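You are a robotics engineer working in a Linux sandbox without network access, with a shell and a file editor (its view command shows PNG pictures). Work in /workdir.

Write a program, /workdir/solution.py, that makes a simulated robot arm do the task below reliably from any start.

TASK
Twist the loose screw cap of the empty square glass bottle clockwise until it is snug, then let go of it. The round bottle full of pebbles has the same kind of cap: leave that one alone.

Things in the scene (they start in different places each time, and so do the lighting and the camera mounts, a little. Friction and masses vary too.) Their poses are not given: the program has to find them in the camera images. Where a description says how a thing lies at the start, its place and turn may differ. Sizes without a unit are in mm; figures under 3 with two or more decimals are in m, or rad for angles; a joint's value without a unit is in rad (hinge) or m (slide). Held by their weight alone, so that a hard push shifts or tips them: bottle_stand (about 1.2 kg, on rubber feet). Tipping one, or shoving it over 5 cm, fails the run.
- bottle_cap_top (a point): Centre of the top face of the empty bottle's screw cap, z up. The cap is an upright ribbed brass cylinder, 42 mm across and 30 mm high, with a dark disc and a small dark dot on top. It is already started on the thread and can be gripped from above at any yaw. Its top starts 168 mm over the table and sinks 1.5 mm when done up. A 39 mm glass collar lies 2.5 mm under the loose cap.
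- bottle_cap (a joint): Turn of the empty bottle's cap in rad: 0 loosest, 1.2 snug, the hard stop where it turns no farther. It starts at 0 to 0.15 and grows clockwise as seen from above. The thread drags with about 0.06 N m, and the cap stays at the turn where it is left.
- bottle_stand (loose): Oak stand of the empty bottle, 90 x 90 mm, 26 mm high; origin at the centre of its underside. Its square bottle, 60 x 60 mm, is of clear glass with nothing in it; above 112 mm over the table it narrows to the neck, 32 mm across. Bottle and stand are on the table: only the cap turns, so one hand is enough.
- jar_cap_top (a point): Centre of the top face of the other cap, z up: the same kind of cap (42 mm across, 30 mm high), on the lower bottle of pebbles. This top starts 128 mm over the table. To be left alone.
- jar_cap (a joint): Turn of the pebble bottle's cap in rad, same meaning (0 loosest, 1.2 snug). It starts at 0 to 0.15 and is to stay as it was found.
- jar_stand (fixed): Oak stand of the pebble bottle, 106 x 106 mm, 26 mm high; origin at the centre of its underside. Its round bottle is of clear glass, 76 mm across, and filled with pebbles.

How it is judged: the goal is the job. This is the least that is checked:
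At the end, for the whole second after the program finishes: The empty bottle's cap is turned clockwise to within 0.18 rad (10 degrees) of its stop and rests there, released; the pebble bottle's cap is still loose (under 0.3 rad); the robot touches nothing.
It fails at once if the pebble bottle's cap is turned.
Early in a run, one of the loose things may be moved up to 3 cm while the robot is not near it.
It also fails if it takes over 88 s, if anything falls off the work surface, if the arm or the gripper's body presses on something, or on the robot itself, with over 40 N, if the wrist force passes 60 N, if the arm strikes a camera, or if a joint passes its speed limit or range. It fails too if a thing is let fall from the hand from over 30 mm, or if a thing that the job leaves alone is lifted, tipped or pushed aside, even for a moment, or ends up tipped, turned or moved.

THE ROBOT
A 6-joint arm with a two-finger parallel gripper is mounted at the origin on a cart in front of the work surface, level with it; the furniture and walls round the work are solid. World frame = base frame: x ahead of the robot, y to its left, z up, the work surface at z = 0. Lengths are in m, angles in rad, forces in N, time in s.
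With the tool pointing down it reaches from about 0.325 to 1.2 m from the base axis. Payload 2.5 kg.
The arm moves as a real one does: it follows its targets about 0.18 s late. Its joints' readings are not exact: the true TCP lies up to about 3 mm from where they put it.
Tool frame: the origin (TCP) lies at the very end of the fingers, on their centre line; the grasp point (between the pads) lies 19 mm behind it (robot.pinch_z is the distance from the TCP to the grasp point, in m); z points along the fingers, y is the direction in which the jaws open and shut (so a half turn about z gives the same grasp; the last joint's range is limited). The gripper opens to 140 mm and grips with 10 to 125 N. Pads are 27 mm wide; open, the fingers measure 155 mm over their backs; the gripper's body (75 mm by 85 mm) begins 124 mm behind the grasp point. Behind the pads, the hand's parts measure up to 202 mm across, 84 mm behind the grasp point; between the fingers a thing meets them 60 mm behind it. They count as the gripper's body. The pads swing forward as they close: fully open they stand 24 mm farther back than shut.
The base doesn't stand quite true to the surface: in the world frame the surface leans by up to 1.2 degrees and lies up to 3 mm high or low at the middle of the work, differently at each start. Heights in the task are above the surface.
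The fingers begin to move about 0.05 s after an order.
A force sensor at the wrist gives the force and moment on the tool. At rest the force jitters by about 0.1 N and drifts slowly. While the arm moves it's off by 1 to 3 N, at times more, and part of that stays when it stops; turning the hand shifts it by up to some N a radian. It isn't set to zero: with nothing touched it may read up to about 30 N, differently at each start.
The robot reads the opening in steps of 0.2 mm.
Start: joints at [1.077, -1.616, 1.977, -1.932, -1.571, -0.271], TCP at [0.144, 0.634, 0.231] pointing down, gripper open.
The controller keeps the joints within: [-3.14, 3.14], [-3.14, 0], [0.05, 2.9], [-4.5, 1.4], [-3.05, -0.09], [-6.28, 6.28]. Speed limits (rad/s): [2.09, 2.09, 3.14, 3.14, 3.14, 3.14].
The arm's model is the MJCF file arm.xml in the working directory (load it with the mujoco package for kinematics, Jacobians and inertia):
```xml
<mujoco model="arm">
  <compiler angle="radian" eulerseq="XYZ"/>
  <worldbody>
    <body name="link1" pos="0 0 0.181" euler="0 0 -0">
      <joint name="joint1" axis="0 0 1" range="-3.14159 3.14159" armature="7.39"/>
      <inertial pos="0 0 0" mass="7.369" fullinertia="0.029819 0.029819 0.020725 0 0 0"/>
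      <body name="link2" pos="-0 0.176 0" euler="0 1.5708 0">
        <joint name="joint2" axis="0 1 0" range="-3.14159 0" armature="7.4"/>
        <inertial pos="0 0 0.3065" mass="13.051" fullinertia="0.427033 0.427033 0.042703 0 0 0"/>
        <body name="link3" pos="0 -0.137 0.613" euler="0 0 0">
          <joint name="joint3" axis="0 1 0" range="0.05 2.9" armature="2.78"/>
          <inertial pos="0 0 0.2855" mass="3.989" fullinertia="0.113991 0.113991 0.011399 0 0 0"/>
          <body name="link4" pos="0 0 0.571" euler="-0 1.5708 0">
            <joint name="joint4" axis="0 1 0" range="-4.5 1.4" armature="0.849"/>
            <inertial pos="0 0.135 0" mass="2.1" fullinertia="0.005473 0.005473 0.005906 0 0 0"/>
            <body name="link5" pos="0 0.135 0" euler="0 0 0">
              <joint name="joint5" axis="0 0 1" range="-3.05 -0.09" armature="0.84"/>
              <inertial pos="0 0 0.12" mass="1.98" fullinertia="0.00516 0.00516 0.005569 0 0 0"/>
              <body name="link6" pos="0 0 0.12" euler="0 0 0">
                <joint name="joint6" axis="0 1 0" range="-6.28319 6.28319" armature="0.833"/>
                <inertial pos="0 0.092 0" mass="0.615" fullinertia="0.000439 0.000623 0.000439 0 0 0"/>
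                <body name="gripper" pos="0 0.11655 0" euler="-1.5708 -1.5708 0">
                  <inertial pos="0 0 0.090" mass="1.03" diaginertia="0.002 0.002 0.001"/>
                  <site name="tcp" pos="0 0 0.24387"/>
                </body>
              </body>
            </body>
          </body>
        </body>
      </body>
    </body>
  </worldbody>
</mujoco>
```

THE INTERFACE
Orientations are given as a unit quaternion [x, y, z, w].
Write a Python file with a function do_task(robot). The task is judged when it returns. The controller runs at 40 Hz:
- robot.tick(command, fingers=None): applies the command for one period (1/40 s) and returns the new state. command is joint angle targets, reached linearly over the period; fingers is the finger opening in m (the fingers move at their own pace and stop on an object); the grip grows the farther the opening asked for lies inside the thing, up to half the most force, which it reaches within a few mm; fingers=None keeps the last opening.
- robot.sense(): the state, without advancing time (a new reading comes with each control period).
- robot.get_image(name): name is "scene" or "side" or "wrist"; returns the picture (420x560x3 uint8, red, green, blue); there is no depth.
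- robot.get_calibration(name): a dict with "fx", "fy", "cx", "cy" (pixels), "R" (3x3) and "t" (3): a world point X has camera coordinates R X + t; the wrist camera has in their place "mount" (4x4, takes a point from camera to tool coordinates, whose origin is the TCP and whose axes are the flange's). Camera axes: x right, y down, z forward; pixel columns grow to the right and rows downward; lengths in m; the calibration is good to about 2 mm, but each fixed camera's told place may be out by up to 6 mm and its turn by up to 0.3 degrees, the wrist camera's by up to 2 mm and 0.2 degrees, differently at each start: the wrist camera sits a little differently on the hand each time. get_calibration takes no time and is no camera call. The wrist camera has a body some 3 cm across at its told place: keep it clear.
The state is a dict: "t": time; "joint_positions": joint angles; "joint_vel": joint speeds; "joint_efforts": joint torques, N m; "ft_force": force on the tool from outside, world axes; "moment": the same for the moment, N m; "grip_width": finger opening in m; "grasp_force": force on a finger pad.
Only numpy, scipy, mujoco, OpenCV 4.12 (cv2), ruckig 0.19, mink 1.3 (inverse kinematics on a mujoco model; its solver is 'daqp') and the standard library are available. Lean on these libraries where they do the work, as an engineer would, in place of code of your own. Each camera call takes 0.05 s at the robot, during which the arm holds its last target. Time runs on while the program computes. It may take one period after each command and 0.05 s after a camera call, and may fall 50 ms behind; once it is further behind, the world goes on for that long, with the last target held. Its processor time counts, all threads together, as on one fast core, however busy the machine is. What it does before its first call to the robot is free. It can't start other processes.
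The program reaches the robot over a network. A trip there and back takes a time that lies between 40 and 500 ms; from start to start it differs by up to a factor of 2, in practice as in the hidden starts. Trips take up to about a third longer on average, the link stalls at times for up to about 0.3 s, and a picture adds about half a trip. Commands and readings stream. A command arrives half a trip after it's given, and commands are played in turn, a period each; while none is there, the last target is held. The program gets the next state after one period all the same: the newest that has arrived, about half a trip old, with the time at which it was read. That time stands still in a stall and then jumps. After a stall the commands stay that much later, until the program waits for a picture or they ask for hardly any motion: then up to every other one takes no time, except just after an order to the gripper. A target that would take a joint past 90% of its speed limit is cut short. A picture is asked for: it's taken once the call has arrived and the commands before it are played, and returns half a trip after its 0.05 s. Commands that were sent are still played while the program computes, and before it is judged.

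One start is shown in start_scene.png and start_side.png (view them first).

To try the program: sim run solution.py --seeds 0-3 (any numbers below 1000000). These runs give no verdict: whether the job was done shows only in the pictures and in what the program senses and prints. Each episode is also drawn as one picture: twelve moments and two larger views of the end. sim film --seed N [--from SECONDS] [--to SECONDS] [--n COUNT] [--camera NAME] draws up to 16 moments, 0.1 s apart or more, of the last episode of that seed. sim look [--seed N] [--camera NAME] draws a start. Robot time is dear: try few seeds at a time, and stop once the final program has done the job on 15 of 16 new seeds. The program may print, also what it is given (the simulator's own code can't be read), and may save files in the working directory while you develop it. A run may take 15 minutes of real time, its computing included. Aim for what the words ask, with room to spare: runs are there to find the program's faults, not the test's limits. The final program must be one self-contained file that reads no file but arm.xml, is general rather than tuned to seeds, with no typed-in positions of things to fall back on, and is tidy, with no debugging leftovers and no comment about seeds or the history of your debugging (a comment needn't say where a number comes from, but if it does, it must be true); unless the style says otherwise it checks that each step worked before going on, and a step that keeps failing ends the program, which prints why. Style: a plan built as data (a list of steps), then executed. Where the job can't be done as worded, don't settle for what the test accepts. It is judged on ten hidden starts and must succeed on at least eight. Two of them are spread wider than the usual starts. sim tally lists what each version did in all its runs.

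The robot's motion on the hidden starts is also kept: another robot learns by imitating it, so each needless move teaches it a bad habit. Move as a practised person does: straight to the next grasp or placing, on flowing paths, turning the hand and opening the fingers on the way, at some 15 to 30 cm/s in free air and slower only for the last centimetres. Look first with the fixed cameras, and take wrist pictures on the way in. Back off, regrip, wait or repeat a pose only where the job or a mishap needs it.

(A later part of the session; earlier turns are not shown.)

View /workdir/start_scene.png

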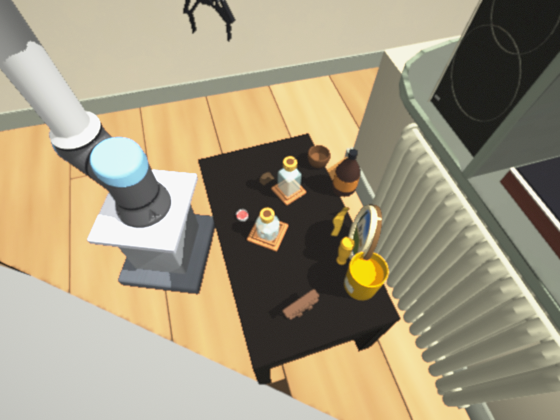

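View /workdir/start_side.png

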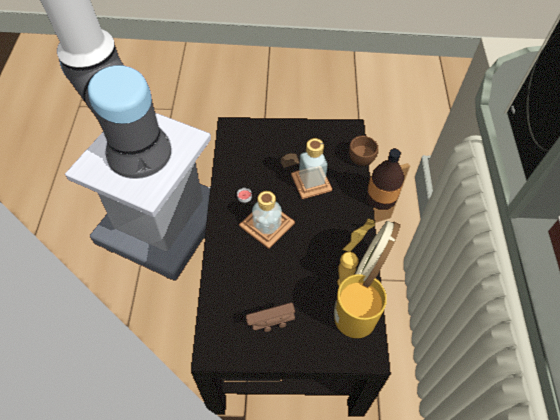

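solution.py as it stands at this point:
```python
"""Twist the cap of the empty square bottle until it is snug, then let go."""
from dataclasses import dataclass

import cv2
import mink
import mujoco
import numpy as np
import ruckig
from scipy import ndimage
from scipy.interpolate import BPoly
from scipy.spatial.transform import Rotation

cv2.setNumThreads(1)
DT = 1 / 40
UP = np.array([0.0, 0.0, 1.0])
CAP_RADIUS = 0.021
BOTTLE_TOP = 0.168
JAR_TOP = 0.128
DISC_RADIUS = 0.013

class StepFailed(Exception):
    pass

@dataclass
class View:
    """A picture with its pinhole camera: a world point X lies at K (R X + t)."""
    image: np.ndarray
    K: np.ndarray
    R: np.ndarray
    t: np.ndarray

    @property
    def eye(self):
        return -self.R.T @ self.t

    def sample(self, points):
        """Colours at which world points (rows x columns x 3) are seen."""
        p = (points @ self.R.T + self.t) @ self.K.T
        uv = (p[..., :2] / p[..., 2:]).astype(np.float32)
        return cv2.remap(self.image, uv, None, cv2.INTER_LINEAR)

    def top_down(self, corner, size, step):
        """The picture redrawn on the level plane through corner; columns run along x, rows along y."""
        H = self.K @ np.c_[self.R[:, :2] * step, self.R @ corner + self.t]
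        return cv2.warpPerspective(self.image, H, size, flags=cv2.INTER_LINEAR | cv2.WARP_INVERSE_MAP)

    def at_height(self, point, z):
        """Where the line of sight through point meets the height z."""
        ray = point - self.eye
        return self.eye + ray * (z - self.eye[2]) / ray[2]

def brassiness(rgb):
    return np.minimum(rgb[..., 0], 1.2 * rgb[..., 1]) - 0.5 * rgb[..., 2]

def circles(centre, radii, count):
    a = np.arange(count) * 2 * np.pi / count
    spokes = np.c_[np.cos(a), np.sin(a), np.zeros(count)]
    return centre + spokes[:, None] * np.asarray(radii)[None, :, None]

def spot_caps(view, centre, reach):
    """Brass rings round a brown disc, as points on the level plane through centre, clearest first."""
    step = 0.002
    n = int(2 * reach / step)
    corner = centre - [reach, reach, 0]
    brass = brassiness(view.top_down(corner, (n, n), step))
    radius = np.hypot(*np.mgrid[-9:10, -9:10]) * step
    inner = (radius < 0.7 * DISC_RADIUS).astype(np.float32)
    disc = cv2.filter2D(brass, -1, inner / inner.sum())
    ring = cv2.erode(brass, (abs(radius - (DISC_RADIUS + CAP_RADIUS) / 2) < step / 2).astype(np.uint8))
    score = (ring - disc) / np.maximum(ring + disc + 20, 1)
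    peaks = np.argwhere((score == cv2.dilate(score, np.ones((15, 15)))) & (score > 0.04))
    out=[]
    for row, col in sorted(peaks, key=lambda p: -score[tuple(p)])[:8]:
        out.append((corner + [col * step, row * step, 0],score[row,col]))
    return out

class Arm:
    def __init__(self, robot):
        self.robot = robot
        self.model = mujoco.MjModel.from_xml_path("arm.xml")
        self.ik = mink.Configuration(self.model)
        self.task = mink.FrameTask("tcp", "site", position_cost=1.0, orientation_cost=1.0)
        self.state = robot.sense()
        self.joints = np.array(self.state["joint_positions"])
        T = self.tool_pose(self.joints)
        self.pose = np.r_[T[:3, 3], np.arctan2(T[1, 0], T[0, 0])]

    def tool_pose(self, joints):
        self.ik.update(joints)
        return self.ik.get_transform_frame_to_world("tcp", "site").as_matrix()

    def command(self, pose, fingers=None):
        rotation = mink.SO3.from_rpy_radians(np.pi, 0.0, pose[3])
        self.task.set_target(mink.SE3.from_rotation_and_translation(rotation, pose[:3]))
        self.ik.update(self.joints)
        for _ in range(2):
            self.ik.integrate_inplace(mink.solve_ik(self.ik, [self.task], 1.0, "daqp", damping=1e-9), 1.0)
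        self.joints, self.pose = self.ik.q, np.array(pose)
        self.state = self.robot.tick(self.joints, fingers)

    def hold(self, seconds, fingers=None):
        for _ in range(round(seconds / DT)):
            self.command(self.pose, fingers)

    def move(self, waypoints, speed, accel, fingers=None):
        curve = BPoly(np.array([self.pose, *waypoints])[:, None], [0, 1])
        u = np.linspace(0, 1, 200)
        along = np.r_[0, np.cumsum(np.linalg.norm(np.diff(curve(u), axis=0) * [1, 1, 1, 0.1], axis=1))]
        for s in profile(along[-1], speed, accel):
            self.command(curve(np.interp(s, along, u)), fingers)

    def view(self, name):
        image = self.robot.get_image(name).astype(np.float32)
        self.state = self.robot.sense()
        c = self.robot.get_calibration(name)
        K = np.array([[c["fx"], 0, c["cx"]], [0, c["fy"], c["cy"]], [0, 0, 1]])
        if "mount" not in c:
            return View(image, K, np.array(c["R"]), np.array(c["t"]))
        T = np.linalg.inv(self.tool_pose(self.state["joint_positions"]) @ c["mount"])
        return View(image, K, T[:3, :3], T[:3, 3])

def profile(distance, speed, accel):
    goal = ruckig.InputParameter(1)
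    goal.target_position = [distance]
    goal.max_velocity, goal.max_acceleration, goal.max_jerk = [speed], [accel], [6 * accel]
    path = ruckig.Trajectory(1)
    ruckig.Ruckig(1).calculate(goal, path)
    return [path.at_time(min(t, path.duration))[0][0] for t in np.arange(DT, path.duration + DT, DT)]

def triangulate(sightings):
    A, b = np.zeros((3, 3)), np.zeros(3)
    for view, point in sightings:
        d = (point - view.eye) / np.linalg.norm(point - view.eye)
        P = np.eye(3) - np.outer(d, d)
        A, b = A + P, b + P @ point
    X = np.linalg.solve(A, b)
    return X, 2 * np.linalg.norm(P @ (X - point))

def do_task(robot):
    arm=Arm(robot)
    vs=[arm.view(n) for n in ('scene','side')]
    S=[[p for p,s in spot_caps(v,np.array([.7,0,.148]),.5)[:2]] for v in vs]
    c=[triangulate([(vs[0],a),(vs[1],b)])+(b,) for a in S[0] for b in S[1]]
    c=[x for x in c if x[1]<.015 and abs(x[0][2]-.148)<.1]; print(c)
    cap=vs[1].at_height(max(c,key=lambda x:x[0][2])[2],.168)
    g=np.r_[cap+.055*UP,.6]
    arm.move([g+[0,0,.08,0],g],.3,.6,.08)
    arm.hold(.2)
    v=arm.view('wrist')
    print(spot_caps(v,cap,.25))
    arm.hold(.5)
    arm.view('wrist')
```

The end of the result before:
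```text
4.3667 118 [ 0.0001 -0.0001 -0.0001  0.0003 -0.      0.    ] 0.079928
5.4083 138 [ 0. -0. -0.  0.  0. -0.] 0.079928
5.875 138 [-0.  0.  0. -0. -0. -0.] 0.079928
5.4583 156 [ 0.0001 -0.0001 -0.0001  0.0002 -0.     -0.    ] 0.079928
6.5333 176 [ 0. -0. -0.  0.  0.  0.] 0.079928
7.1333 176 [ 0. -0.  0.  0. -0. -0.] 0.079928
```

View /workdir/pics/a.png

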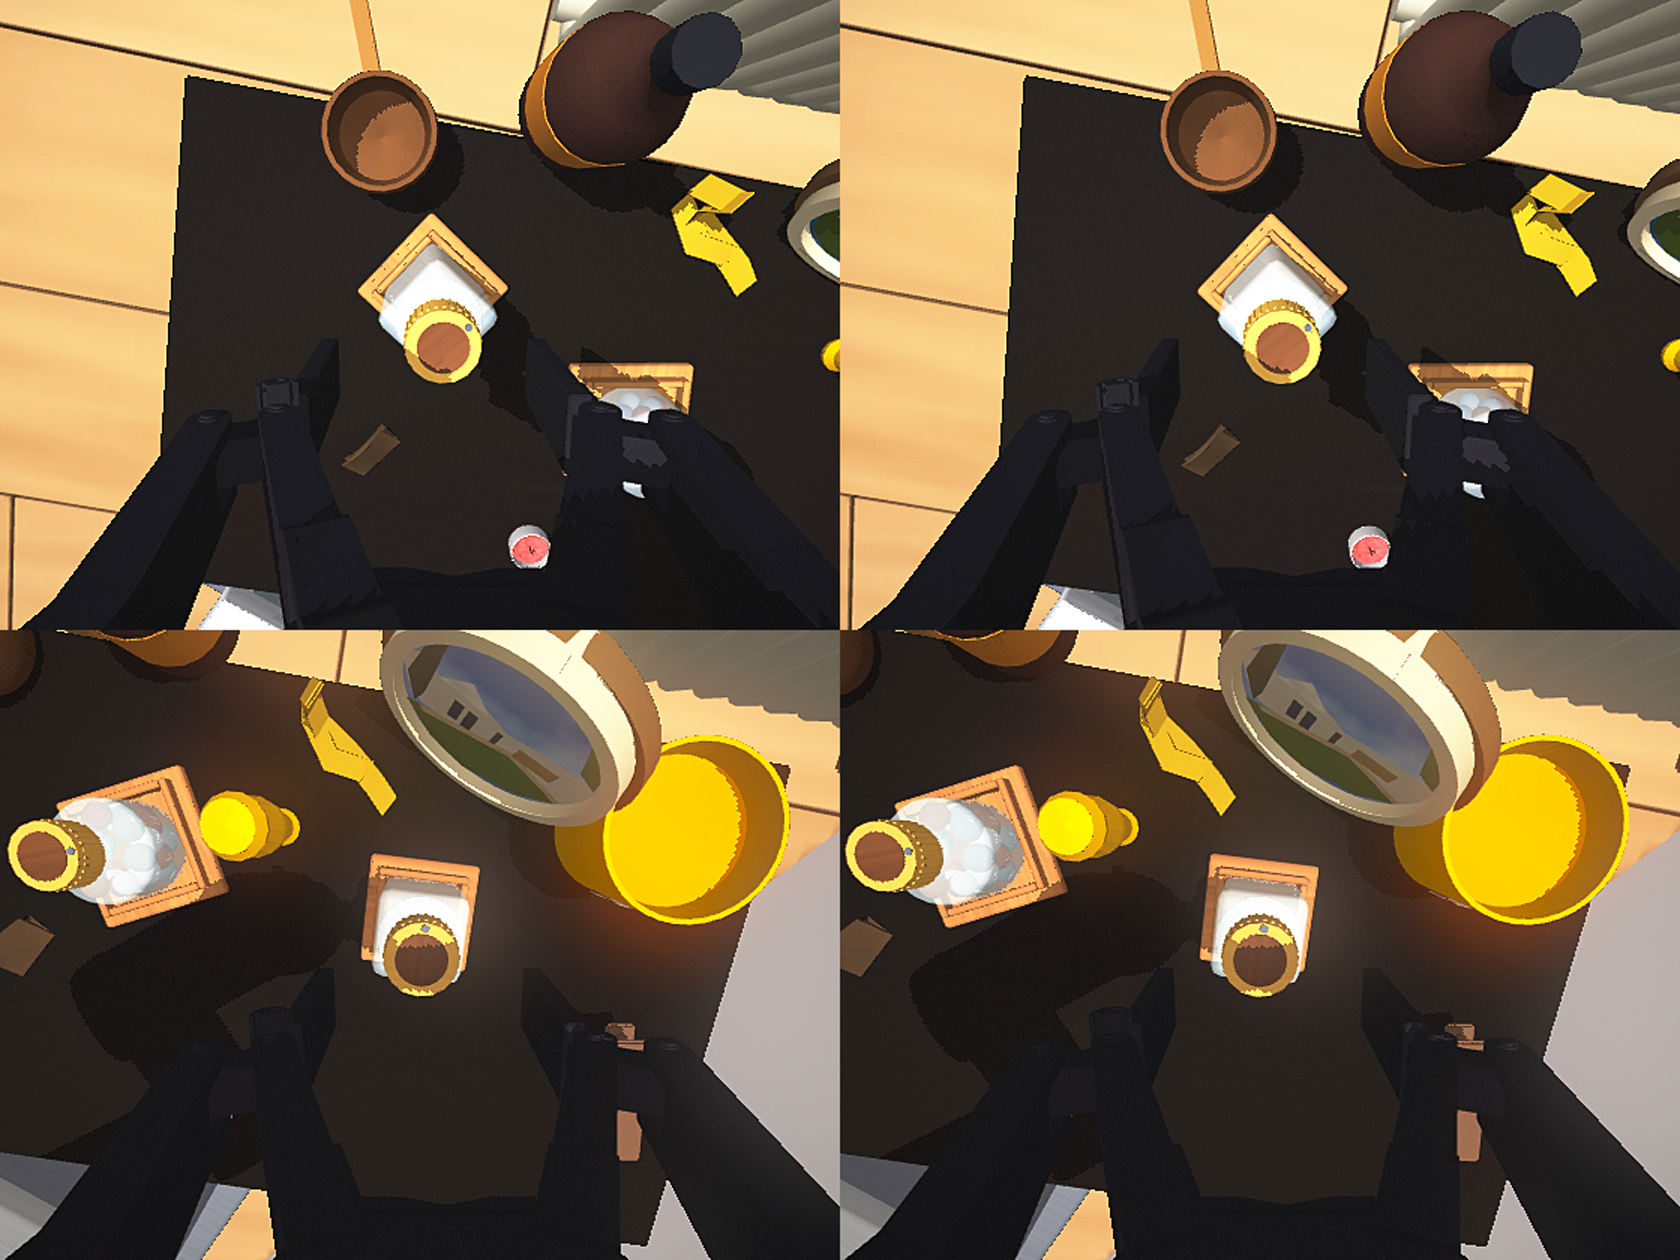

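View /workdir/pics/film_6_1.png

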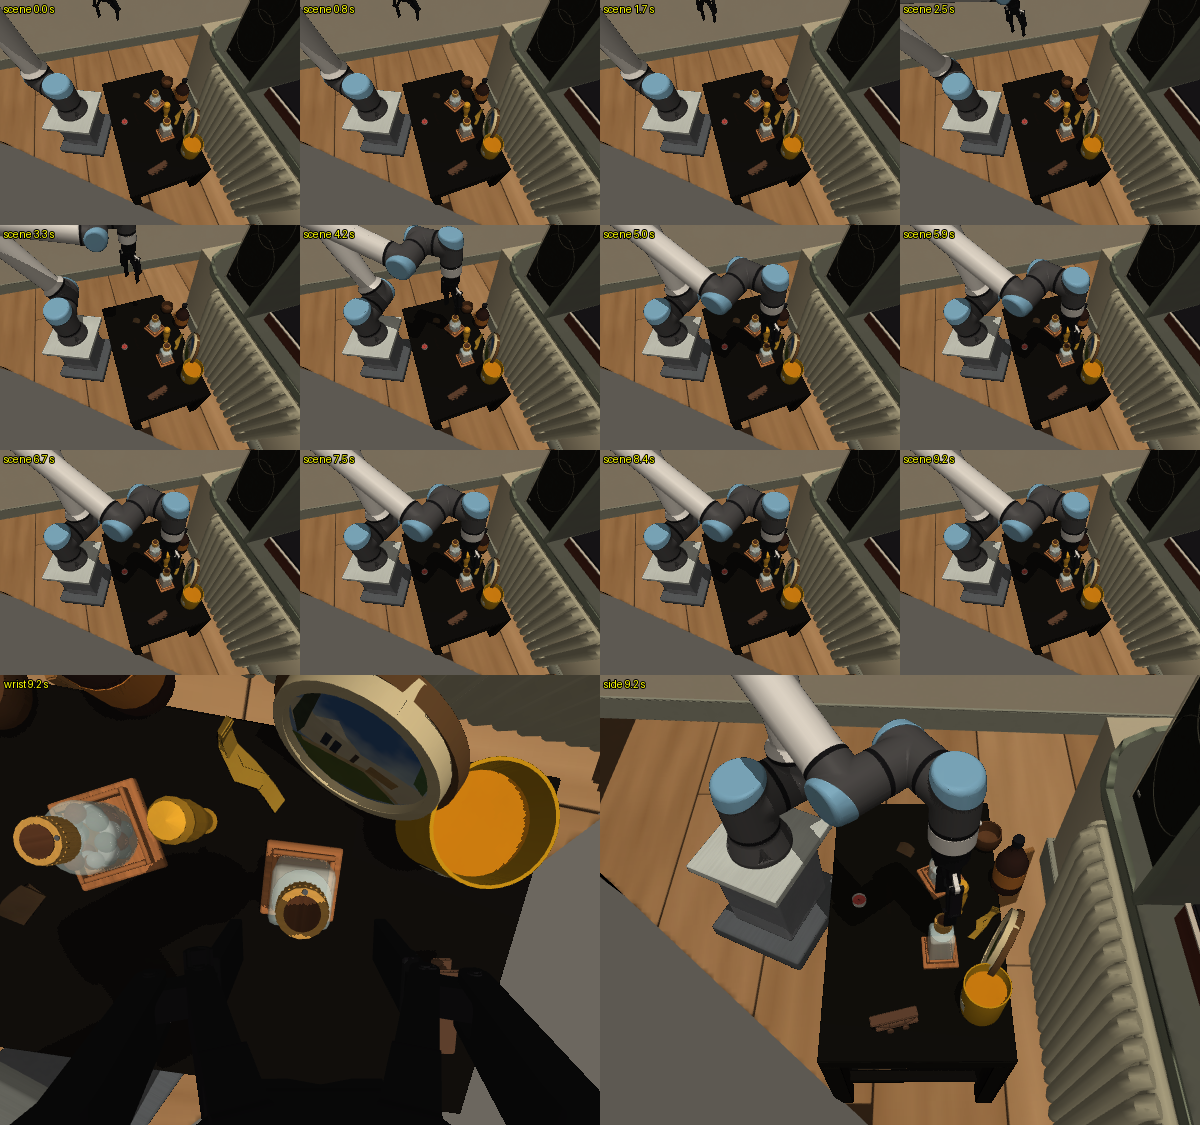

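```bash
cd /workdir; cat > off.py <<'E'
import pickle,glob,cv2,numpy as np,sys,mink,mujoco
from solution import *
_ik=mink.Configuration(mujoco.MjModel.from_xml_path('arm.xml'))
def fk(q):
    _ik.update(q); return _ik.get_transform_frame_to_world("tcp","site").as_matrix()
def mk(im,c,st):
    K = np.array([[c["fx"], 0, c["cx"]], [0, c["fy"], c["cy"]], [0, 0, 1]]); im=im.astype(np.float32)
    if 'mount' not in c: return View(im,K,c['R'],c['t'])
    T=np.linalg.inv(fk(st['joint_positions'])@c['mount']); return View(im,K,T[:3,:3],T[:3,3])
E
cat > p2.py <<'E'
from off import *
np.set_printoptions(precision=3,suppress=True,linewidth=200)
rows=[]
for f in sorted(glob.glob('data/r_*')):
    log,pics=pickle.load(open(f,'rb'))
    v=mk(*pics[2][1:4]); c=fk(pics[2][3]['joint_positions'])[:3,3]; c[2]=.168
    p=min([p for p,s in spot_caps(v,c,.1)],key=lambda p:np.linalg.norm(p-c))
    o=v.top_down(p-[.035,.035,0],(500,500),.00014)
    h=(o[...,1]-o[...,2])/(o[...,0]-o[...,2]+5)
    g=o[...,1]/(o[...,0]+1)
    rows.append(np.hstack([o,np.dstack([h*255]*3),np.dstack([(g-.4)*420]*3)]))
    print(np.median(v.sample(circles(p,np.arange(8,24)*.001,48)),0).T)
cv2.imwrite('pics/a.png',np.vstack(rows).clip(0,255)[...,::-1].astype(np.uint8))
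for f in sorted(glob.glob('data/c_*')):
    d=pickle.load(open(f,'rb'))
    for n in ['scene','side']:
        v=mk(d[n],d[n+'_cal'],None)
        for p,s in spot_caps(v,np.array([.7,0,.148]),.5):
            a=np.median(v.sample(circles(p,[.005,.0175],24)),0)
            print(n,p,round(float(s),2),a[0].round(),a[1].round(), ((a[:,1]-a[:,2])/(a[:,0]-a[:,2])))
E
python3 p2.py
```

View /workdir/pics/a.png

```text
[[183.377 183.452 183.93  182.938 176.341 175.335 188.901 214.201 253.535 255.    255.    255.    254.045 224.32   69.537  41.984]
 [109.613 110.034 110.021 110.075 104.893 103.5   109.565 162.806 234.419 254.014 253.368 253.724 248.984 189.673  66.842  37.321]
 [ 70.419  70.129  70.271  70.104  67.304  66.554  69.627  71.289 114.453 123.343 120.768 120.863 121.178  83.26   38.467  33.351]]
[[ 95.479  95.444  95.765  95.569  95.547  93.513 147.941 186.678 189.634 188.223 191.531 192.631 182.286 190.583 153.292 149.441]
 [ 64.485  64.254  63.855  63.826  64.301  63.994  98.107 134.058 136.945 135.549 137.292 139.704 137.251 165.351 107.439 108.31 ]
 [ 47.939  48.152  47.991  48.021  48.158  48.031  57.469  64.442  66.43   67.207  67.878  67.97   66.43   93.466  61.789  60.9  ]]
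scene [0.518 0.194 0.148] 0.23 [178. 112.  75.] [251. 249. 132.] [0.365 0.99 ]
scene [ 0.522 -0.05   0.148] 0.19 [186. 117.  78.] [250. 252. 151.] [0.366 1.013]
scene [0.702 0.194 0.148] 0.12 [32. 34. 35.] [65. 64. 61.] [0.529 0.911]
side [0.522 0.194 0.148] 0.2 [162. 113.  83.] [251. 240. 169.] [0.372 0.871]
side [ 0.532 -0.05   0.148] 0.15 [166. 117.  87.] [255. 255. 183.] [0.386 0.994]
side [0.7   0.19  0.148] 0.1 [28. 31. 34.] [60. 56. 64.] [0.512 1.713]
side [ 0.776 -0.148  0.148] 0.06 [68. 53. 42.] [147. 133. 100.] [0.414 0.709]
scene [0.556 0.102 0.148] 0.2 [191. 125.  86.] [246. 219. 107.] [0.375 0.804]
scene [ 0.536 -0.054  0.148] 0.17 [194. 128.  86.] [247. 223. 109.] [0.389 0.825]
scene [0.702 0.184 0.148] 0.12 [35. 38. 40.] [81. 75. 65.] [0.454 0.596]
side [ 0.534 -0.056  0.148] 0.12 [166. 118.  89.] [244. 214. 138.] [0.382 0.72 ]
side [0.7   0.18  0.148] 0.12 [27. 28. 30.] [53. 55. 58.] [0.489 0.562]
side [0.564 0.1   0.148] 0.11 [165. 117.  87.] [240. 211. 136.] [0.378 0.717]
scene [0.538 0.084 0.148] 0.27 [148.  98.  65.] [245. 207.  96.] [0.397 0.747]
scene [ 0.62  -0.102  0.148] 0.2 [149.  99.  65.] [246. 209.  99.] [0.397 0.754]
scene [0.708 0.182 0.148] 0.1 [37. 39. 40.] [83. 74. 63.] [0.505 0.538]
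side [0.542 0.082 0.148] 0.26 [135.  93.  67.] [240. 204. 131.] [0.386 0.669]
side [ 0.616 -0.106  0.148] 0.19 [134.  93.  67.] [245. 208. 135.] [0.382 0.666]
side [ 0.778 -0.158  0.148] 0.08 [58. 47. 35.] [170. 145.  97.] [0.516 0.652]
side [0.704 0.176 0.148] 0.08 [30. 31. 33.] [57. 51. 54.] [ 0.784 -0.904]
scene [ 0.57  -0.116  0.148] 0.27 [163. 111.  76.] [249. 235. 119.] [0.401 0.891]
scene [0.578 0.084 0.148] 0.26 [164. 111.  76.] [248. 228. 116.] [0.401 0.849]
side [0.57  0.08  0.148] 0.2 [151. 108.  80.] [248. 227. 151.] [0.4   0.782]
side [ 0.576 -0.116  0.148] 0.15 [152. 109.  80.] [252. 231. 154.] [0.396 0.789]
/workdir/p2.py:9: RuntimeWarning: divide by zero encountered in divide
  h=(o[...,1]-o[...,2])/(o[...,0]-o[...,2]+5)
/workdir/p2.py:9: RuntimeWarning: invalid value encountered in divide
  h=(o[...,1]-o[...,2])/(o[...,0]-o[...,2]+5)
/workdir/p2.py:13: RuntimeWarning: invalid value encountered in cast
  cv2.imwrite('pics/a.png',np.vstack(rows).clip(0,255)[...,::-1].astype(np.uint8))
```

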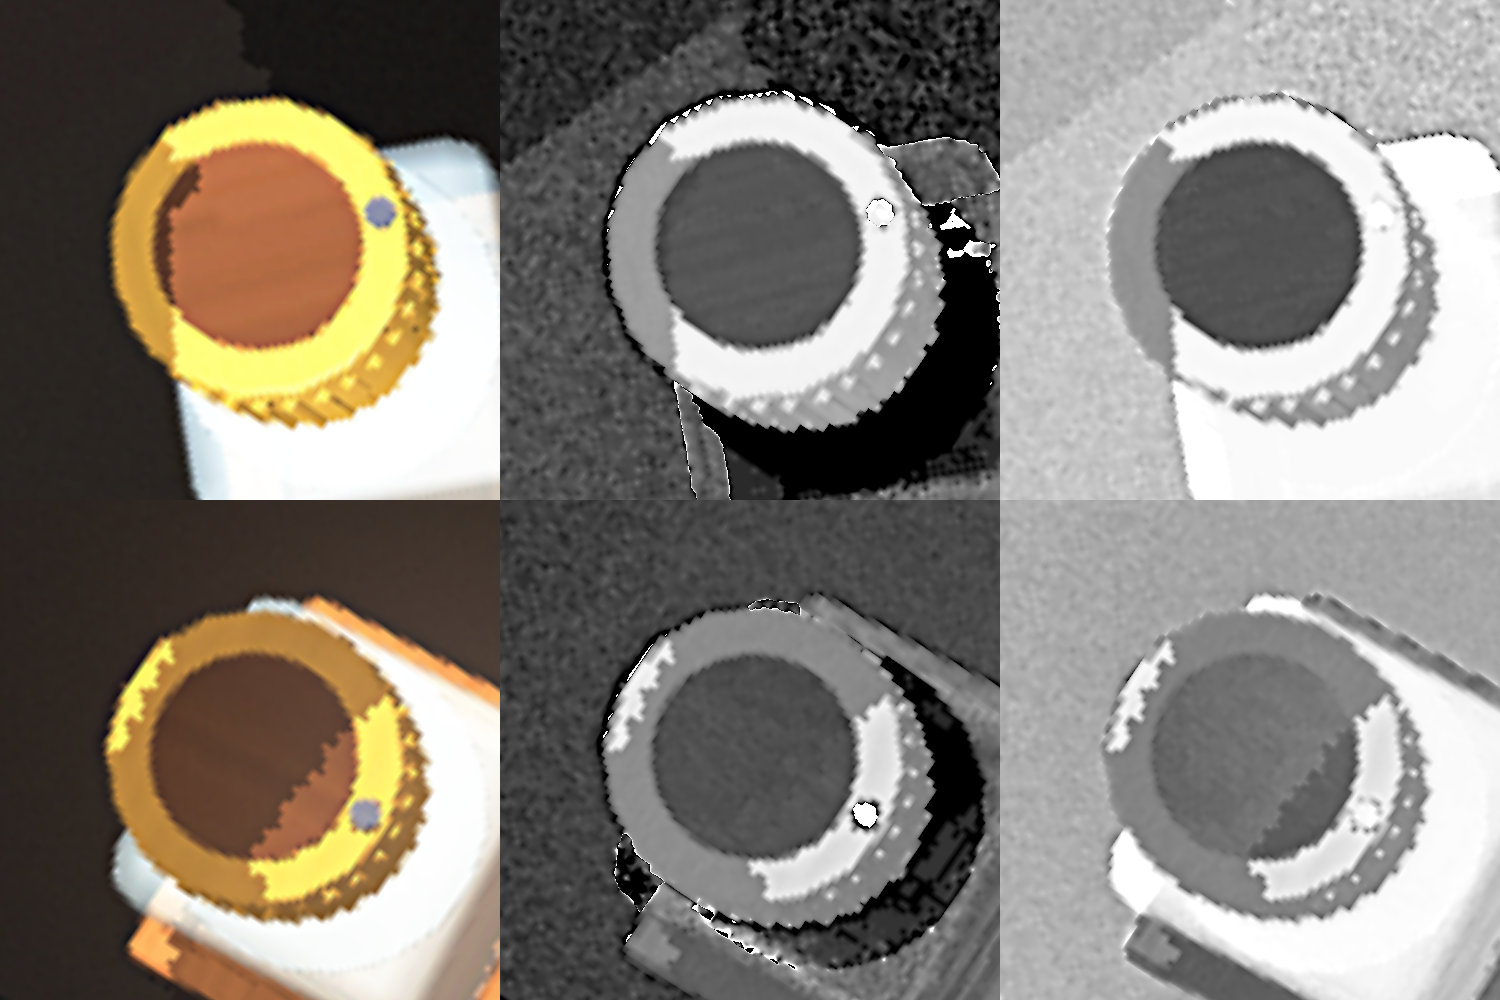

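```bash
cd /workdir; python3 - <<'E'
s=open('solution.py').read()
a=s.index('def brassiness'); b=s.index('class Arm')
s=s[:a]+'''def circles(centre, radii, count):
    a = np.arange(count) * 2 * np.pi / count
    spokes = np.c_[np.cos(a), np.sin(a), np.zeros(count)]
    return centre + spokes[:, None] * np.asarray(radii)[None, :, None]

def fit_disc(view, centre):
    """Fit a level circle to the edge between a cap's disc and its brass ring: centre, radius, share of edge on it."""
    radii = np.arange(0.007, 0.0195, 0.00025)
    for _ in range(2):
        points = circles(centre, radii, 48)
        rise = ndimage.gaussian_filter1d(view.sample(points)[..., 1], 2, axis=1, order=1)
        edge = points[np.arange(48), rise.argmax(axis=1), :2]
        fit = least_squares(lambda c: np.linalg.norm(edge - c[:2], axis=1) - c[2],
                            [*centre[:2], DISC_RADIUS], loss="soft_l1", f_scale=0.0004, max_nfev=12)
        centre = np.r_[fit.x[:2], centre[2]]
    return centre, fit.x[2], np.mean(abs(fit.fun) < 0.0015)

def spot_caps(view, centre, reach):
    """Brass rings round a darker brown disc: (centre, disc radius) as drawn on the level plane through centre."""
    step = 0.002
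    n = int(2 * reach / step)
    corner = centre - [reach, reach, 0]
    red, green, blue = cv2.split(view.top_down(corner, (n, n), step))
    warm = red - blue > np.maximum(0.12 * red, 10)
    yellow = green - blue > 0.5 * (red - blue)
    radius = np.hypot(*np.mgrid[-9:10, -9:10]) * step
    disc, ring = radius < 0.009, (radius > 0.0155) & (radius < 0.0185)

    def mean(layer, area):
        return cv2.filter2D(layer.astype(np.float32), -1, area / area.sum())

    score = mean(warm & ~yellow, disc) * mean(warm & yellow, ring)
    contrast = (mean(green, ring) - mean(green, disc)) / (mean(green, ring) + 1)
    strength = score * contrast
    peaks = np.argwhere((strength == cv2.dilate(strength, np.ones((21, 21)))) & (score > 0.3) & (contrast > 0.1))
    caps = []
    for row, col in sorted(peaks, key=lambda p: -strength[tuple(p)])[:4]:
        point, size, share = fit_disc(view, corner + [col * step, row * step, 0])
        caps.append((point, size, share, score[row,col], contrast[row,col]))
    return caps

'''+s[b:]
s=s.replace('DISC_RADIUS = 0.013','DISC_RADIUS = 0.0145').replace('from scipy.spatial.transform import Rotation','from scipy.optimize import least_squares')
open('solution.py','w').write(s)
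E
cat > p3.py <<'E'
from off import *
import time
np.set_printoptions(precision=4,suppress=True,linewidth=200)
def outer(v,p):
    radii=np.arange(.018,.025,.0001); P=circles(p,radii,96); c=v.sample(P)
    g=ndimage.gaussian_filter1d(c[...,0]-c[...,2],4,axis=1,order=1)
    away=((P[:,0]-p)[:,:2]@(p-v.eye)[:2])>0
    return np.median(radii[g.argmin(1)][away])
for f in sorted(glob.glob('data/r_*')):
    log,pics=pickle.load(open(f,'rb'))
    for k in (2,3):
      v=mk(*pics[k][1:4]); c=fk(pics[k][3]['joint_positions'])[:3,3]; c[2]=.168
      for x in spot_caps(v,c,.25): print(np.hstack(x),outer(v,x[0]),x[1]/outer(v,x[0])*21)
for f in sorted(glob.glob('data/c_*')):
    d=pickle.load(open(f,'rb'))
    for n in ['scene','side']:
        v=mk(d[n],d[n+'_cal'],None);t=time.time()
        for x in spot_caps(v,np.array([.7,0,.148]),.5): print(n,np.hstack(x))
        print(time.time()-t)
E
python3 p3.py
```

```text
[0.5219 0.164  0.168  0.0146 1.     0.9565 0.5117] 0.020499999999999984 14.974049051846432
[0.689  0.1446 0.168  0.0114 0.5833 0.3639 0.7393] 0.021899999999999975 10.973895107881992
[0.6125 0.2654 0.168  0.0115 0.3542 0.4433 0.588 ] 0.02079999999999998 11.573100557725969
[0.6871 0.1913 0.168  0.0122 0.4792 0.337  0.5008] 0.021899999999999975 11.680620374091998
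[0.5215 0.1642 0.168  0.0147 1.     0.9891 0.5082] 0.020599999999999983 15.005489879172822
[0.6116 0.266  0.168  0.012  0.25   0.4392 0.6073] 0.021749999999999978 11.61992075862604
[0.6863 0.1451 0.168  0.0132 0.3333 0.3584 0.7348] 0.021899999999999975 12.683237943609655
[0.6794 0.1946 0.168  0.0122 0.4583 0.3478 0.5125] 0.02154999999999998 11.869383062420873
[ 0.6159 -0.1143  0.168   0.0147  0.8542  0.9783  0.6125] 0.020349999999999986 15.183073032044067
[0.5507 0.0798 0.168  0.0129 1.     0.9674 0.5422] 0.018399999999999996 14.7742580294966
[ 0.7024 -0.0149  0.168   0.013   0.3542  0.6957  0.5959] 0.022099999999999974 12.398364252229474
[0.6857 0.0172 0.168  0.0132 0.3958 0.5302 0.519 ] 0.02104999999999998 13.171682194598949
[ 0.6155 -0.1139  0.168   0.0147  0.875   0.9565  0.6014] 0.020399999999999984 15.174046923859203
[0.55   0.0806 0.168  0.013  0.9792 0.9783 0.5428] 0.018399999999999996 14.841141069185436
[ 0.7023 -0.0129  0.168   0.0123  0.3958  0.6856  0.5877] 0.021949999999999976 11.755649641753875
[0.6844 0.0189 0.168  0.0141 0.4583 0.5217 0.5341] 0.02249999999999997 13.143018774758684
scene [ 0.5214 -0.051   0.148   0.0111  0.9792  0.971   0.5049]
scene [0.5201 0.1941 0.148  0.0115 0.9167 0.9565 0.5071]
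scene [0.6874 0.0314 0.148  0.0119 0.375  0.4783 0.6224]
scene [0.6116 0.2072 0.148  0.0152 0.375  0.4116 0.4979]
0.07133102416992188
side [ 0.5323 -0.0501  0.148   0.013   1.      1.      0.5319]
side [0.5207 0.1925 0.148  0.0137 0.9583 1.     0.5283]
side [0.7429 0.0435 0.148  0.0112 0.5    0.426  0.5604]
side [ 0.7726 -0.1476  0.148   0.0126  0.5417  0.4553  0.5207]
0.07190465927124023
scene [ 0.5345 -0.0542  0.148   0.0139  0.9583  1.      0.4167]
scene [0.5554 0.1015 0.148  0.0127 0.9375 1.     0.3998]
scene [0.6909 0.0275 0.148  0.0111 0.4583 0.5066 0.5449]
scene [0.6086 0.1982 0.148  0.0162 0.6875 0.4606 0.4556]
0.07787823677062988
side [0.5633 0.1013 0.148  0.0137 0.9792 1.     0.434 ]
side [ 0.5346 -0.0549  0.148   0.0145  0.9792  1.      0.4321]
side [ 0.7666 -0.1554  0.148   0.012   0.4792  0.6654  0.4505]
side [0.7317 0.032  0.148  0.0117 0.2917 0.4263 0.5907]
0.07063436508178711
scene [ 0.6198 -0.1031  0.148   0.0141  0.9792  1.      0.5263]
scene [0.5374 0.0852 0.148  0.0127 0.8958 1.     0.4955]
scene [1.2037 0.1523 0.148  0.0164 0.6458 0.6087 0.5151]
scene [1.201  0.0871 0.148  0.0137 0.3333 0.6348 0.479 ]
0.07587575912475586
side [ 0.6154 -0.1062  0.148   0.0144  1.      1.      0.5357]
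side [0.5412 0.083  0.148  0.0137 0.9583 1.     0.5303]
side [0.7417 0.0329 0.148  0.0114 0.4583 0.4348 0.5127]
side [0.681  0.1213 0.148  0.0136 0.375  0.3847 0.5632]
0.07471275329589844
scene [ 0.5713 -0.1151  0.148   0.0127  1.      1.      0.5149]
scene [0.5773 0.0846 0.148  0.0135 0.9375 1.     0.4891]
scene [ 0.7889 -0.2715  0.148   0.0141  0.4167  0.6055  0.5096]
scene [ 0.7342 -0.4234  0.148   0.0128  0.4375  0.5677  0.5322]
0.07363486289978027
side [ 0.5741 -0.1165  0.148   0.0136  0.9583  1.      0.526 ]
side [0.5712 0.08   0.148  0.0145 0.9792 1.     0.5185]
side [0.7291 0.0382 0.148  0.0111 0.3958 0.4568 0.5709]
side [0.6287 0.2061 0.148  0.0156 0.4583 0.4575 0.4579]
0.07552075386047363
```

```bash
cd /workdir; python3 - <<'E'
s=open('solution.py').read()
s=s.replace("(score > 0.3)","(score > 0.65)").replace("0.0145","0.0147")
s=s.replace("        caps.append((point, size, share, score[row,col], contrast[row,col]))","        if share > 0.7:\n            caps.append((point, size))")
s=s[:s.index('def do_task')]+'''def do_task(robot):
    arm=Arm(robot)
    vs=[arm.view(n) for n in ('scene','side')]
    S=[[p for p,s in spot_caps(v,np.array([.7,0,.148]),.5)] for v in vs]
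    c=[triangulate([(vs[0],a),(vs[1],b)])+(b,) for a in S[0] for b in S[1]]
    c=[x for x in c if x[1]<.015 and abs(x[0][2]-.148)<.1]; print(c)
    cap=vs[1].at_height(max(c,key=lambda x:x[0][2])[2],.168)
    g=np.r_[cap+.05*UP,.6]
    arm.move([g+[0,0,.08,0],g],.3,.6,.08)
    arm.hold(.2)
    v=arm.view('wrist')
    p,r=spot_caps(v,cap,.08)[0]; print(p,r)
    g=np.r_[p-.024*UP,.6]
    arm.move([g+[0,0,.05,0],g],.12,.4)
    arm.hold(.8,.046)
    for w in (.043,.042,.041,.040): arm.hold(.5,w)
    y=arm.pose.copy()
    for s in profile(1.0,.8,2): arm.command(y-[0,0,0,s])
    y=arm.pose.copy()
    for s in profile(.35,.15,2): arm.command(y-[0,0,0,s])
    arm.hold(.5)
    arm.hold(.6,.08)
    arm.move([arm.pose+[0,0,.075,0]],.2,.6)
    arm.hold(.2)
'''
open('solution.py','w').write(s)
E
cat > tr.py <<'E'
from off import *
np.set_printoptions(precision=3,suppress=True,linewidth=200)
log,pics=pickle.load(open(sys.argv[1],'rb'))
k=[p[4] for p in pics if p[0]=='wrist'][0]
f0=log[k][2]['ft_force'];m0=log[k][2]['moment']
for q,f,s in log[k::int(sys.argv[2])]:
    T=fk(s['joint_positions']);C=fk(q)
    print('%.2f'%s['t'],(T[:3,3]*1000).round(1),'yaw %.3f cmd %.3f'%(np.arctan2(T[1,0],T[0,0]),np.arctan2(C[1,0],C[0,0])),f and round(f,4),'w %.1f g %.1f'%(s['grip_width']*1000,s['grasp_force']),(s['ft_force']-f0).round(1),s['moment']-m0)
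E
cat solution.py wrap.py > dev.py; sim run dev.py --seeds 1; python3 tr.py $(ls data/r_*|tail -1) 4
```

```text
seed 1: ran (18.77 s, 0.12 s of it while the program computed)
  peaks (forces smoothed over 0.04 s; joint_speed as a share of its limit): {'wrist_N': 8.87, 'joint_speed': 0.32}
  printed:
    [(array([ 0.61936066, -0.11750177,  0.17072434]), np.float64(0.0026274010766775754), array([ 0.61542199, -0.10622568,  0.148     ])), (array([0.53645496, 0.09727488, 0.1306324 ]), np.float64(0.0024148333304819564), array([0.54117636, 0.08299698, 0.148     ]))]
    [ 0.61575065 -0.11416762  0.168     ] 0.014674851922394965
    program ended at 16.1083
    data/r_1799213205906.pkl
seed 1 drawn, picture: /workdir/pics/film_7_1.png
1 run
5.64 [ 619.  -117.4  218.1] yaw 0.600 cmd 0.600 None w 79.9 g 0.0 [0. 0. 0.] [0. 0. 0.]
5.73 [ 619.  -117.5  218. ] yaw 0.600 cmd 0.600 None w 79.9 g 0.0 [-0.1 -0.   0.1] [-0.003 -0.002  0.002]
5.83 [ 619.  -117.5  218. ] yaw 0.600 cmd 0.600 None w 79.9 g 0.0 [-0.  -0.2  0.1] [ 0.    -0.009 -0.003]
5.94 [ 619.  -117.5  218. ] yaw 0.600 cmd 0.600 None w 79.9 g 0.0 [-0.1 -0.   0.1] [ 0.006 -0.008 -0.004]
6.02 [ 619.  -117.5  218. ] yaw 0.600 cmd 0.600 None w 79.9 g 0.0 [-0. -0.  0.] [ 0.     0.003 -0.004]
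6.12 [ 619.  -117.5  217.9] yaw 0.600 cmd 0.600 None w 79.9 g 0.0 [-0.1 -0.   0.2] [-0.006 -0.009 -0.004]
6.22 [ 618.9 -117.3  216.8] yaw 0.600 cmd 0.600 None w 79.9 g 0.0 [-0.2  0.2  0.5] [-0.003 -0.015 -0.007]
6.34 [ 618.5 -116.9  212.6] yaw 0.600 cmd 0.600 None w 79.9 g 0.0 [-0.5 -0.1  0. ] [-0.006  0.001 -0.005]
6.44 [ 618.  -116.3  205.5] yaw 0.600 cmd 0.600 None w 79.9 g 0.0 [0.4 0.2 0.3] [ 0.008 -0.001 -0.002]
6.54 [ 617.3 -115.6  195.9] yaw 0.600 cmd 0.600 None w 79.9 g 0.0 [ 0.3  0.4 -0.3] [ 0.009 -0.009 -0.009]
6.62 [ 616.8 -115.2  187.6] yaw 0.600 cmd 0.600 None w 79.9 g 0.0 [ 0.4 -0.1 -0.1] [ 0.009 -0.001 -0.008]
6.73 [ 616.4 -114.8  176.3] yaw 0.600 cmd 0.600 0.046 w 79.9 g 0.0 [-0.1 -0.8  0.3] [ 0.004  0.001 -0.009]
6.84 [ 616.1 -114.5  165.2] yaw 0.600 cmd 0.600 0.046 w 79.9 g 0.0 [-0.   0.6 -1.5] [ 0.009  0.016 -0.002]
6.92 [ 615.9 -114.3  158.9] yaw 0.600 cmd 0.600 0.046 w 79.9 g 0.0 [-0.3  0.2 -0.7] [ 0.004 -0.006 -0.003]
7.02 [ 615.8 -114.2  152. ] yaw 0.600 cmd 0.600 0.046 w 79.9 g 0.0 [ 0.3 -0.3 -0.6] [ 0.002 -0.001 -0.011]
7.12 [ 615.7 -114.2  147.3] yaw 0.600 cmd 0.600 0.046 w 79.9 g 0.0 [-0.2  0.  -0.2] [ 0.    -0.004 -0.013]
7.23 [ 615.7 -114.1  145.2] yaw 0.600 cmd 0.600 0.046 w 59.7 g 0.0 [-0.  -0.4 -0.6] [-0.004 -0.003 -0.009]
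7.32 [ 615.7 -114.2  144.6] yaw 0.600 cmd 0.600 0.046 w 46.1 g 0.0 [-0.2 -0.4 -0.1] [-0.002  0.004 -0.009]
7.44 [ 615.7 -114.2  144.2] yaw 0.600 cmd 0.600 0.046 w 45.9 g 0.0 [-0.3 -0.3 -0. ] [-0.001  0.002 -0.007]
7.53 [ 615.7 -114.2  144.1] yaw 0.600 cmd 0.600 0.043 w 45.9 g 0.0 [-0.3 -0.2 -0.1] [ 0.002 -0.002 -0.007]
7.64 [ 615.7 -114.2  144. ] yaw 0.600 cmd 0.600 0.043 w 45.9 g 0.0 [-0.2 -0.3 -0.1] [-0.005 -0.006 -0.01 ]
7.73 [ 615.8 -114.2  144. ] yaw 0.600 cmd 0.600 0.043 w 45.9 g 0.0 [-0.2 -0.2  0. ] [-0.003 -0.005 -0.009]
7.83 [ 615.7 -114.2  144. ] yaw 0.600 cmd 0.600 0.043 w 45.9 g 0.0 [-0.2 -0.3 -0. ] [-0.001  0.001 -0.   ]
7.92 [ 615.8 -114.2  144. ] yaw 0.600 cmd 0.600 0.043 w 45.9 g 0.0 [-0.2 -0.3 -0. ] [-0.002 -0.003 -0.004]
8.04 [ 615.9 -114.4  144.2] yaw 0.600 cmd 0.600 0.042 w 43.1 g 1.4 [ 1.5 -2.9 -0.1] [-0.849 -0.514 -0.012]
8.09 [ 615.9 -114.4  144.2] yaw 0.600 cmd 0.600 0.042 w 43.1 g 1.4 [ 1.6 -2.8  0. ] [-0.849 -0.511 -0.018]
8.22 [ 616.  -114.4  144.2] yaw 0.600 cmd 0.600 0.042 w 43.1 g 1.4 [ 1.5 -2.8  0. ] [-0.837 -0.511 -0.014]
8.32 [ 615.9 -114.4  144.2] yaw 0.600 cmd 0.600 0.042 w 43.1 g 1.4 [ 1.6 -2.7 -0. ] [-0.832 -0.516 -0.013]
8.43 [ 616.  -114.4  144.2] yaw 0.600 cmd 0.600 0.042 w 43.1 g 1.4 [ 1.5 -2.8 -0.1] [-0.835 -0.514 -0.016]
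8.53 [ 616.1 -114.5  144.3] yaw 0.600 cmd 0.600 0.041 w 42.0 g 1.7 [ 1.7 -3.1  1. ] [-1.022 -0.599 -0.017]
8.62 [ 616.1 -114.5  144.3] yaw 0.600 cmd 0.600 0.041 w 42.0 g 1.7 [ 1.7 -3.2  1.1] [-1.025 -0.605 -0.013]
8.74 [ 616.1 -114.5  144.3] yaw 0.600 cmd 0.600 0.041 w 42.0 g 1.7 [ 1.8 -3.2  1.1] [-1.018 -0.598 -0.02 ]
8.82 [ 616.1 -114.5  144.3] yaw 0.600 cmd 0.600 0.041 w 42.0 g 1.7 [ 1.7 -3.3  1.2] [-1.021 -0.605 -0.009]
8.95 [ 616.1 -114.5  144.3] yaw 0.600 cmd 0.600 0.041 w 42.0 g 1.7 [ 1.8 -3.2  1.1] [-1.015 -0.604 -0.014]
9.03 [ 616.1 -114.6  144.4] yaw 0.600 cmd 0.600 0.04 w 41.4 g 9.6 [ 1.8 -3.6  1.5] [-1.104 -0.587 -0.017]
9.13 [ 616.1 -114.6  144.4] yaw 0.600 cmd 0.600 0.04 w 41.4 g 9.8 [ 1.7 -3.5  1.8] [-1.106 -0.589 -0.019]
9.23 [ 616.1 -114.6  144.4] yaw 0.600 cmd 0.600 0.04 w 41.4 g 9.8 [ 1.8 -3.5  1.8] [-1.105 -0.586 -0.016]
9.33 [ 616.1 -114.6  144.4] yaw 0.600 cmd 0.600 0.04 w 41.4 g 9.8 [ 1.8 -3.5  1.8] [-1.107 -0.582 -0.016]
9.42 [ 616.1 -114.6  144.4] yaw 0.600 cmd 0.600 0.04 w 41.4 g 9.8 [ 1.8 -3.5  1.9] [-1.1   -0.594 -0.016]
9.51 [ 616.1 -114.6  144.4] yaw 0.600 cmd 0.600 None w 40.8 g 18.4 [ 1.9 -4.3  3.2] [-1.373 -0.668 -0.016]
9.59 [ 616.2 -114.6  144.5] yaw 0.600 cmd 0.596 None w 40.8 g 20.6 [ 1.6 -3.6  2.6] [-1.161 -0.54  -0.015]
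9.69 [ 616.2 -114.6  144.5] yaw 0.600 cmd 0.578 None w 40.8 g 20.6 [ 1.7 -3.6  2.6] [-1.154 -0.541 -0.015]
9.84 [ 616.2 -114.6  144.5] yaw 0.600 cmd 0.539 None w 40.8 g 20.6 [ 1.6 -3.6  2.6] [-1.151 -0.541 -0.016]
9.94 [ 616.2 -114.6  144.5] yaw 0.600 cmd 0.481 None w 40.8 g 20.6 [ 1.6 -3.6  2.6] [-1.155 -0.543 -0.019]
10.04 [ 616.2 -114.6  144.5] yaw 0.600 cmd 0.407 None w 40.8 g 20.6 [ 1.7 -3.7  2.6] [-1.157 -0.542 -0.008]
10.07 [ 616.2 -114.6  144.5] yaw 0.600 cmd 0.327 None w 40.8 g 20.6 [ 1.7 -3.6  2.5] [-1.165 -0.541 -0.008]
10.15 [ 616.2 -114.6  144.5] yaw 0.598 cmd 0.247 None w 40.8 g 20.6 [ 1.7 -3.7  2.8] [-1.17  -0.525  0.043]
10.32 [ 616.1 -114.6  144.4] yaw 0.573 cmd 0.167 None w 40.8 g 20.6 [ 1.9 -3.7  2. ] [-1.15  -0.519  0.054]
10.42 [ 616.1 -114.6  144.4] yaw 0.538 cmd 0.087 None w 40.8 g 20.6 [ 1.5 -3.4  1.3] [-1.12  -0.548  0.058]
10.53 [ 616.1 -114.5  144.3] yaw 0.475 cmd 0.007 None w 40.8 g 20.6 [ 1.5 -3.   0.3] [-1.066 -0.582  0.07 ]
10.62 [ 616.  -114.5  144.3] yaw 0.419 cmd -0.073 None w 40.8 g 20.5 [ 2.1 -3.  -0.6] [-1.032 -0.619  0.052]
10.72 [ 616.  -114.5  144.2] yaw 0.338 cmd -0.153 None w 40.8 g 20.5 [ 1.6 -2.8 -1.3] [-0.948 -0.687  0.053]
10.85 [ 615.9 -114.4  144.1] yaw 0.241 cmd -0.232 None w 40.8 g 20.5 [ 1.4 -1.5 -1.8] [-0.848 -0.772  0.068]
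10.90 [ 615.9 -114.4  144.1] yaw 0.201 cmd -0.303 None w 40.8 g 20.5 [ 1.9 -1.8 -2.4] [-0.812 -0.809  0.064]
11.00 [ 615.8 -114.3  144. ] yaw 0.122 cmd -0.354 None w 40.8 g 20.5 [ 1.9 -2.  -3.5] [-0.702 -0.888  0.066]
11.12 [ 615.8 -114.2  143.9] yaw 0.029 cmd -0.386 None w 40.8 g 20.4 [ 1.5 -1.4 -4.7] [-0.662 -0.787  0.069]
11.22 [ 615.7 -114.2  143.8] yaw -0.051 cmd -0.398 None w 40.8 g 20.4 [ 1.4 -0.7 -4.9] [-0.472 -0.851  0.068]
11.32 [ 615.6 -114.1  143.7] yaw -0.131 cmd -0.400 None w 40.8 g 20.4 [ 1.2  0.4 -5.3] [-0.406 -0.783  0.08 ]
11.43 [ 615.6 -114.1  143.7] yaw -0.214 cmd -0.402 None w 40.8 g 20.4 [ 0.9 -0.4 -6.2] [-0.337 -0.709  0.081]
11.53 [ 615.5 -114.1  143.6] yaw -0.286 cmd -0.413 None w 40.8 g 20.4 [ 0.7 -0.5 -6.1] [-0.279 -0.651  0.081]
11.64 [ 615.5 -114.   143.6] yaw -0.340 cmd -0.428 None w 40.8 g 20.4 [ 0.4 -0.1 -6.4] [-0.239 -0.623  0.088]
11.73 [ 615.5 -114.   143.6] yaw -0.370 cmd -0.443 None w 40.8 g 20.4 [ 0.5  0.1 -6.7] [-0.209 -0.593  0.09 ]
11.82 [ 615.5 -114.   143.6] yaw -0.386 cmd -0.458 None w 40.8 g 20.4 [ 0.2  0.3 -6.6] [-0.201 -0.591  0.088]
11.93 [ 615.5 -114.   143.6] yaw -0.396 cmd -0.473 None w 40.8 g 20.4 [ 0.4  0.2 -6.6] [-0.191 -0.587  0.088]
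12.03 [ 615.5 -114.   143.6] yaw -0.406 cmd -0.488 None w 40.8 g 20.4 [ 0.5  0.1 -6.6] [-0.189 -0.59   0.083]
12.14 [ 615.5 -114.   143.5] yaw -0.417 cmd -0.503 None w 40.8 g 20.4 [ 0.3  0.4 -6.7] [-0.183 -0.577  0.089]
12.21 [ 615.4 -114.   143.5] yaw -0.425 cmd -0.518 None w 40.8 g 20.4 [ 0.3  0.5 -6.5] [-0.173 -0.571  0.093]
12.32 [ 615.4 -114.   143.5] yaw -0.440 cmd -0.533 None w 40.8 g 20.4 [ 0.2  0.3 -6.6] [-0.162 -0.56   0.091]
12.44 [ 615.4 -114.   143.5] yaw -0.458 cmd -0.548 None w 40.8 g 20.4 [ 0.1  0.3 -6.4] [-0.164 -0.564  0.091]
12.54 [ 615.4 -114.   143.5] yaw -0.473 cmd -0.563 None w 40.8 g 20.4 [-0.1  0.7 -6.4] [-0.148 -0.552  0.091]
12.64 [ 615.4 -114.   143.5] yaw -0.488 cmd -0.578 None w 40.8 g 20.4 [-0.1  1.  -6.4] [-0.138 -0.548  0.099]
12.74 [ 615.4 -114.   143.5] yaw -0.503 cmd -0.593 None w 40.8 g 20.4 [-0.3  0.8 -6.4] [-0.123 -0.538  0.092]
12.84 [ 615.4 -114.   143.5] yaw -0.518 cmd -0.608 None w 40.8 g 20.4 [ 0.   1.  -6.9] [-0.111 -0.535  0.103]
12.94 [ 615.4 -114.   143.5] yaw -0.533 cmd -0.623 None w 40.8 g 20.4 [ 0.2  1.1 -7. ] [-0.102 -0.523  0.106]
13.03 [ 615.4 -114.   143.5] yaw -0.547 cmd -0.638 None w 40.8 g 20.4 [-0.1  0.8 -6.9] [-0.096 -0.523  0.104]
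13.12 [ 615.4 -114.   143.5] yaw -0.559 cmd -0.653 None w 40.8 g 20.4 [-0.   1.1 -7.1] [-0.083 -0.513  0.103]
13.22 [ 615.4 -113.9  143.4] yaw -0.574 cmd -0.668 None w 40.8 g 20.4 [ 0.   0.8 -7. ] [-0.081 -0.51   0.099]
13.33 [ 615.3 -113.9  143.4] yaw -0.592 cmd -0.683 None w 40.8 g 20.4 [ 0.1  1.2 -7.4] [-0.059 -0.503  0.107]
13.44 [ 615.3 -113.9  143.4] yaw -0.608 cmd -0.698 None w 40.8 g 20.3 [-0.4  0.4 -8.4] [-0.273 -0.424  0.09 ]
13.54 [ 615.3 -114.   143.3] yaw -0.623 cmd -0.713 None w 40.8 g 20.4 [-0.6  0.6 -8.3] [-0.338 -0.275  0.114]
13.63 [ 615.2 -114.   143.3] yaw -0.637 cmd -0.728 None w 40.8 g 20.4 [-0.6  0.3 -8.7] [-0.374 -0.23   0.125]
13.69 [ 615.2 -114.   143.3] yaw -0.645 cmd -0.743 None w 40.8 g 20.4 [-0.6  0.4 -8.8] [-0.401 -0.191  0.127]
13.76 [ 615.2 -114.   143.3] yaw -0.655 cmd -0.750 None w 40.8 g 20.4 [-0.8  0.6 -8.7] [-0.41  -0.156  0.126]
13.93 [ 615.2 -114.   143.3] yaw -0.680 cmd -0.750 None w 40.8 g 20.4 [-1.1  0.7 -9.2] [-0.435 -0.103  0.135]
14.03 [ 615.1 -114.   143.3] yaw -0.695 cmd -0.750 None w 40.8 g 20.4 [-1.1  0.4 -9.1] [-0.44  -0.09   0.132]
14.14 [ 615.1 -114.   143.3] yaw -0.713 cmd -0.750 None w 40.8 g 20.4 [-1.2  0.6 -8.7] [-0.45  -0.072  0.135]
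14.25 [ 615.1 -114.   143.3] yaw -0.729 cmd -0.750 None w 40.8 g 20.4 [-1.1  0.4 -8.4] [-0.464 -0.059  0.132]
14.33 [ 615.1 -114.   143.3] yaw -0.738 cmd -0.750 None w 40.8 g 20.4 [-1.4  0.4 -8.7] [-0.468 -0.05   0.134]
14.44 [ 615.1 -114.   143.3] yaw -0.745 cmd -0.750 0.08 w 40.8 g 20.4 [-1.5  0.5 -9.1] [-0.464 -0.053  0.133]
14.53 [ 615.1 -114.   143.3] yaw -0.748 cmd -0.750 0.08 w 40.8 g 20.4 [-1.5  0.6 -9. ] [-0.469 -0.051  0.134]
14.62 [ 615.1 -114.   143.2] yaw -0.749 cmd -0.750 0.08 w 40.8 g 20.4 [-1.4  0.6 -9. ] [-0.47  -0.039  0.141]
14.71 [ 615.1 -114.   143.2] yaw -0.750 cmd -0.750 0.08 w 40.8 g 20.4 [-1.4  0.6 -8.9] [-0.466 -0.044  0.135]
14.78 [ 615.1 -114.   143.3] yaw -0.750 cmd -0.750 0.08 w 40.8 g 20.4 [-1.3  0.6 -9. ] [-0.47  -0.049  0.135]
14.90 [ 615.7 -114.1  143.9] yaw -0.750 cmd -0.750 0.08 w 63.0 g 0.0 [-1.6  1.8 -0.1] [ 0.076 -0.026  0.042]
15.02 [ 615.7 -114.2  144. ] yaw -0.750 cmd -0.750 None w 79.9 g 0.0 [-1.7  1.6 -0.3] [ 0.076 -0.02   0.043]
15.10 [ 615.8 -114.2  144. ] yaw -0.750 cmd -0.750 None w 79.9 g 0.0 [-1.7  1.7 -0.3] [ 0.084 -0.014  0.041]
15.18 [ 615.8 -114.2  144. ] yaw -0.750 cmd -0.750 None w 79.9 g 0.0 [-1.7  1.7 -0.3] [ 0.083 -0.01   0.042]
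15.28 [ 615.8 -114.2  144. ] yaw -0.750 cmd -0.750 None w 79.9 g 0.0 [-1.8  1.7 -0.4] [ 0.081 -0.018  0.042]
15.43 [ 615.8 -114.2  144. ] yaw -0.750 cmd -0.750 None w 79.9 g 0.0 [-1.7  1.7 -0.2] [ 0.079 -0.019  0.043]
15.53 [ 615.7 -114.2  144.2] yaw -0.750 cmd -0.750 None w 79.9 g 0.0 [-1.8  1.8 -0.6] [ 0.084 -0.011  0.047]
15.64 [ 615.6 -114.1  146.1] yaw -0.750 cmd -0.750 None w 79.9 g 0.0 [-2.   1.4 -1.2] [ 0.078 -0.018  0.038]
15.73 [ 615.6 -114.1  150.9] yaw -0.750 cmd -0.750 None w 79.9 g 0.0 [-1.7  2.  -1.5] [ 0.077 -0.014  0.05 ]
15.82 [ 615.7 -114.2  158.2] yaw -0.750 cmd -0.750 None w 79.9 g 0.0 [-1.6  1.6 -1.1] [ 0.08  -0.026  0.048]
15.92 [ 615.8 -114.2  167.5] yaw -0.750 cmd -0.750 None w 79.9 g 0.0 [-1.3  1.7 -1.1] [ 0.086 -0.019  0.046]
16.02 [ 615.8 -114.2  179.4] yaw -0.750 cmd -0.750 None w 79.9 g 0.0 [-1.7  1.3 -0.2] [ 0.069 -0.015  0.04 ]
```

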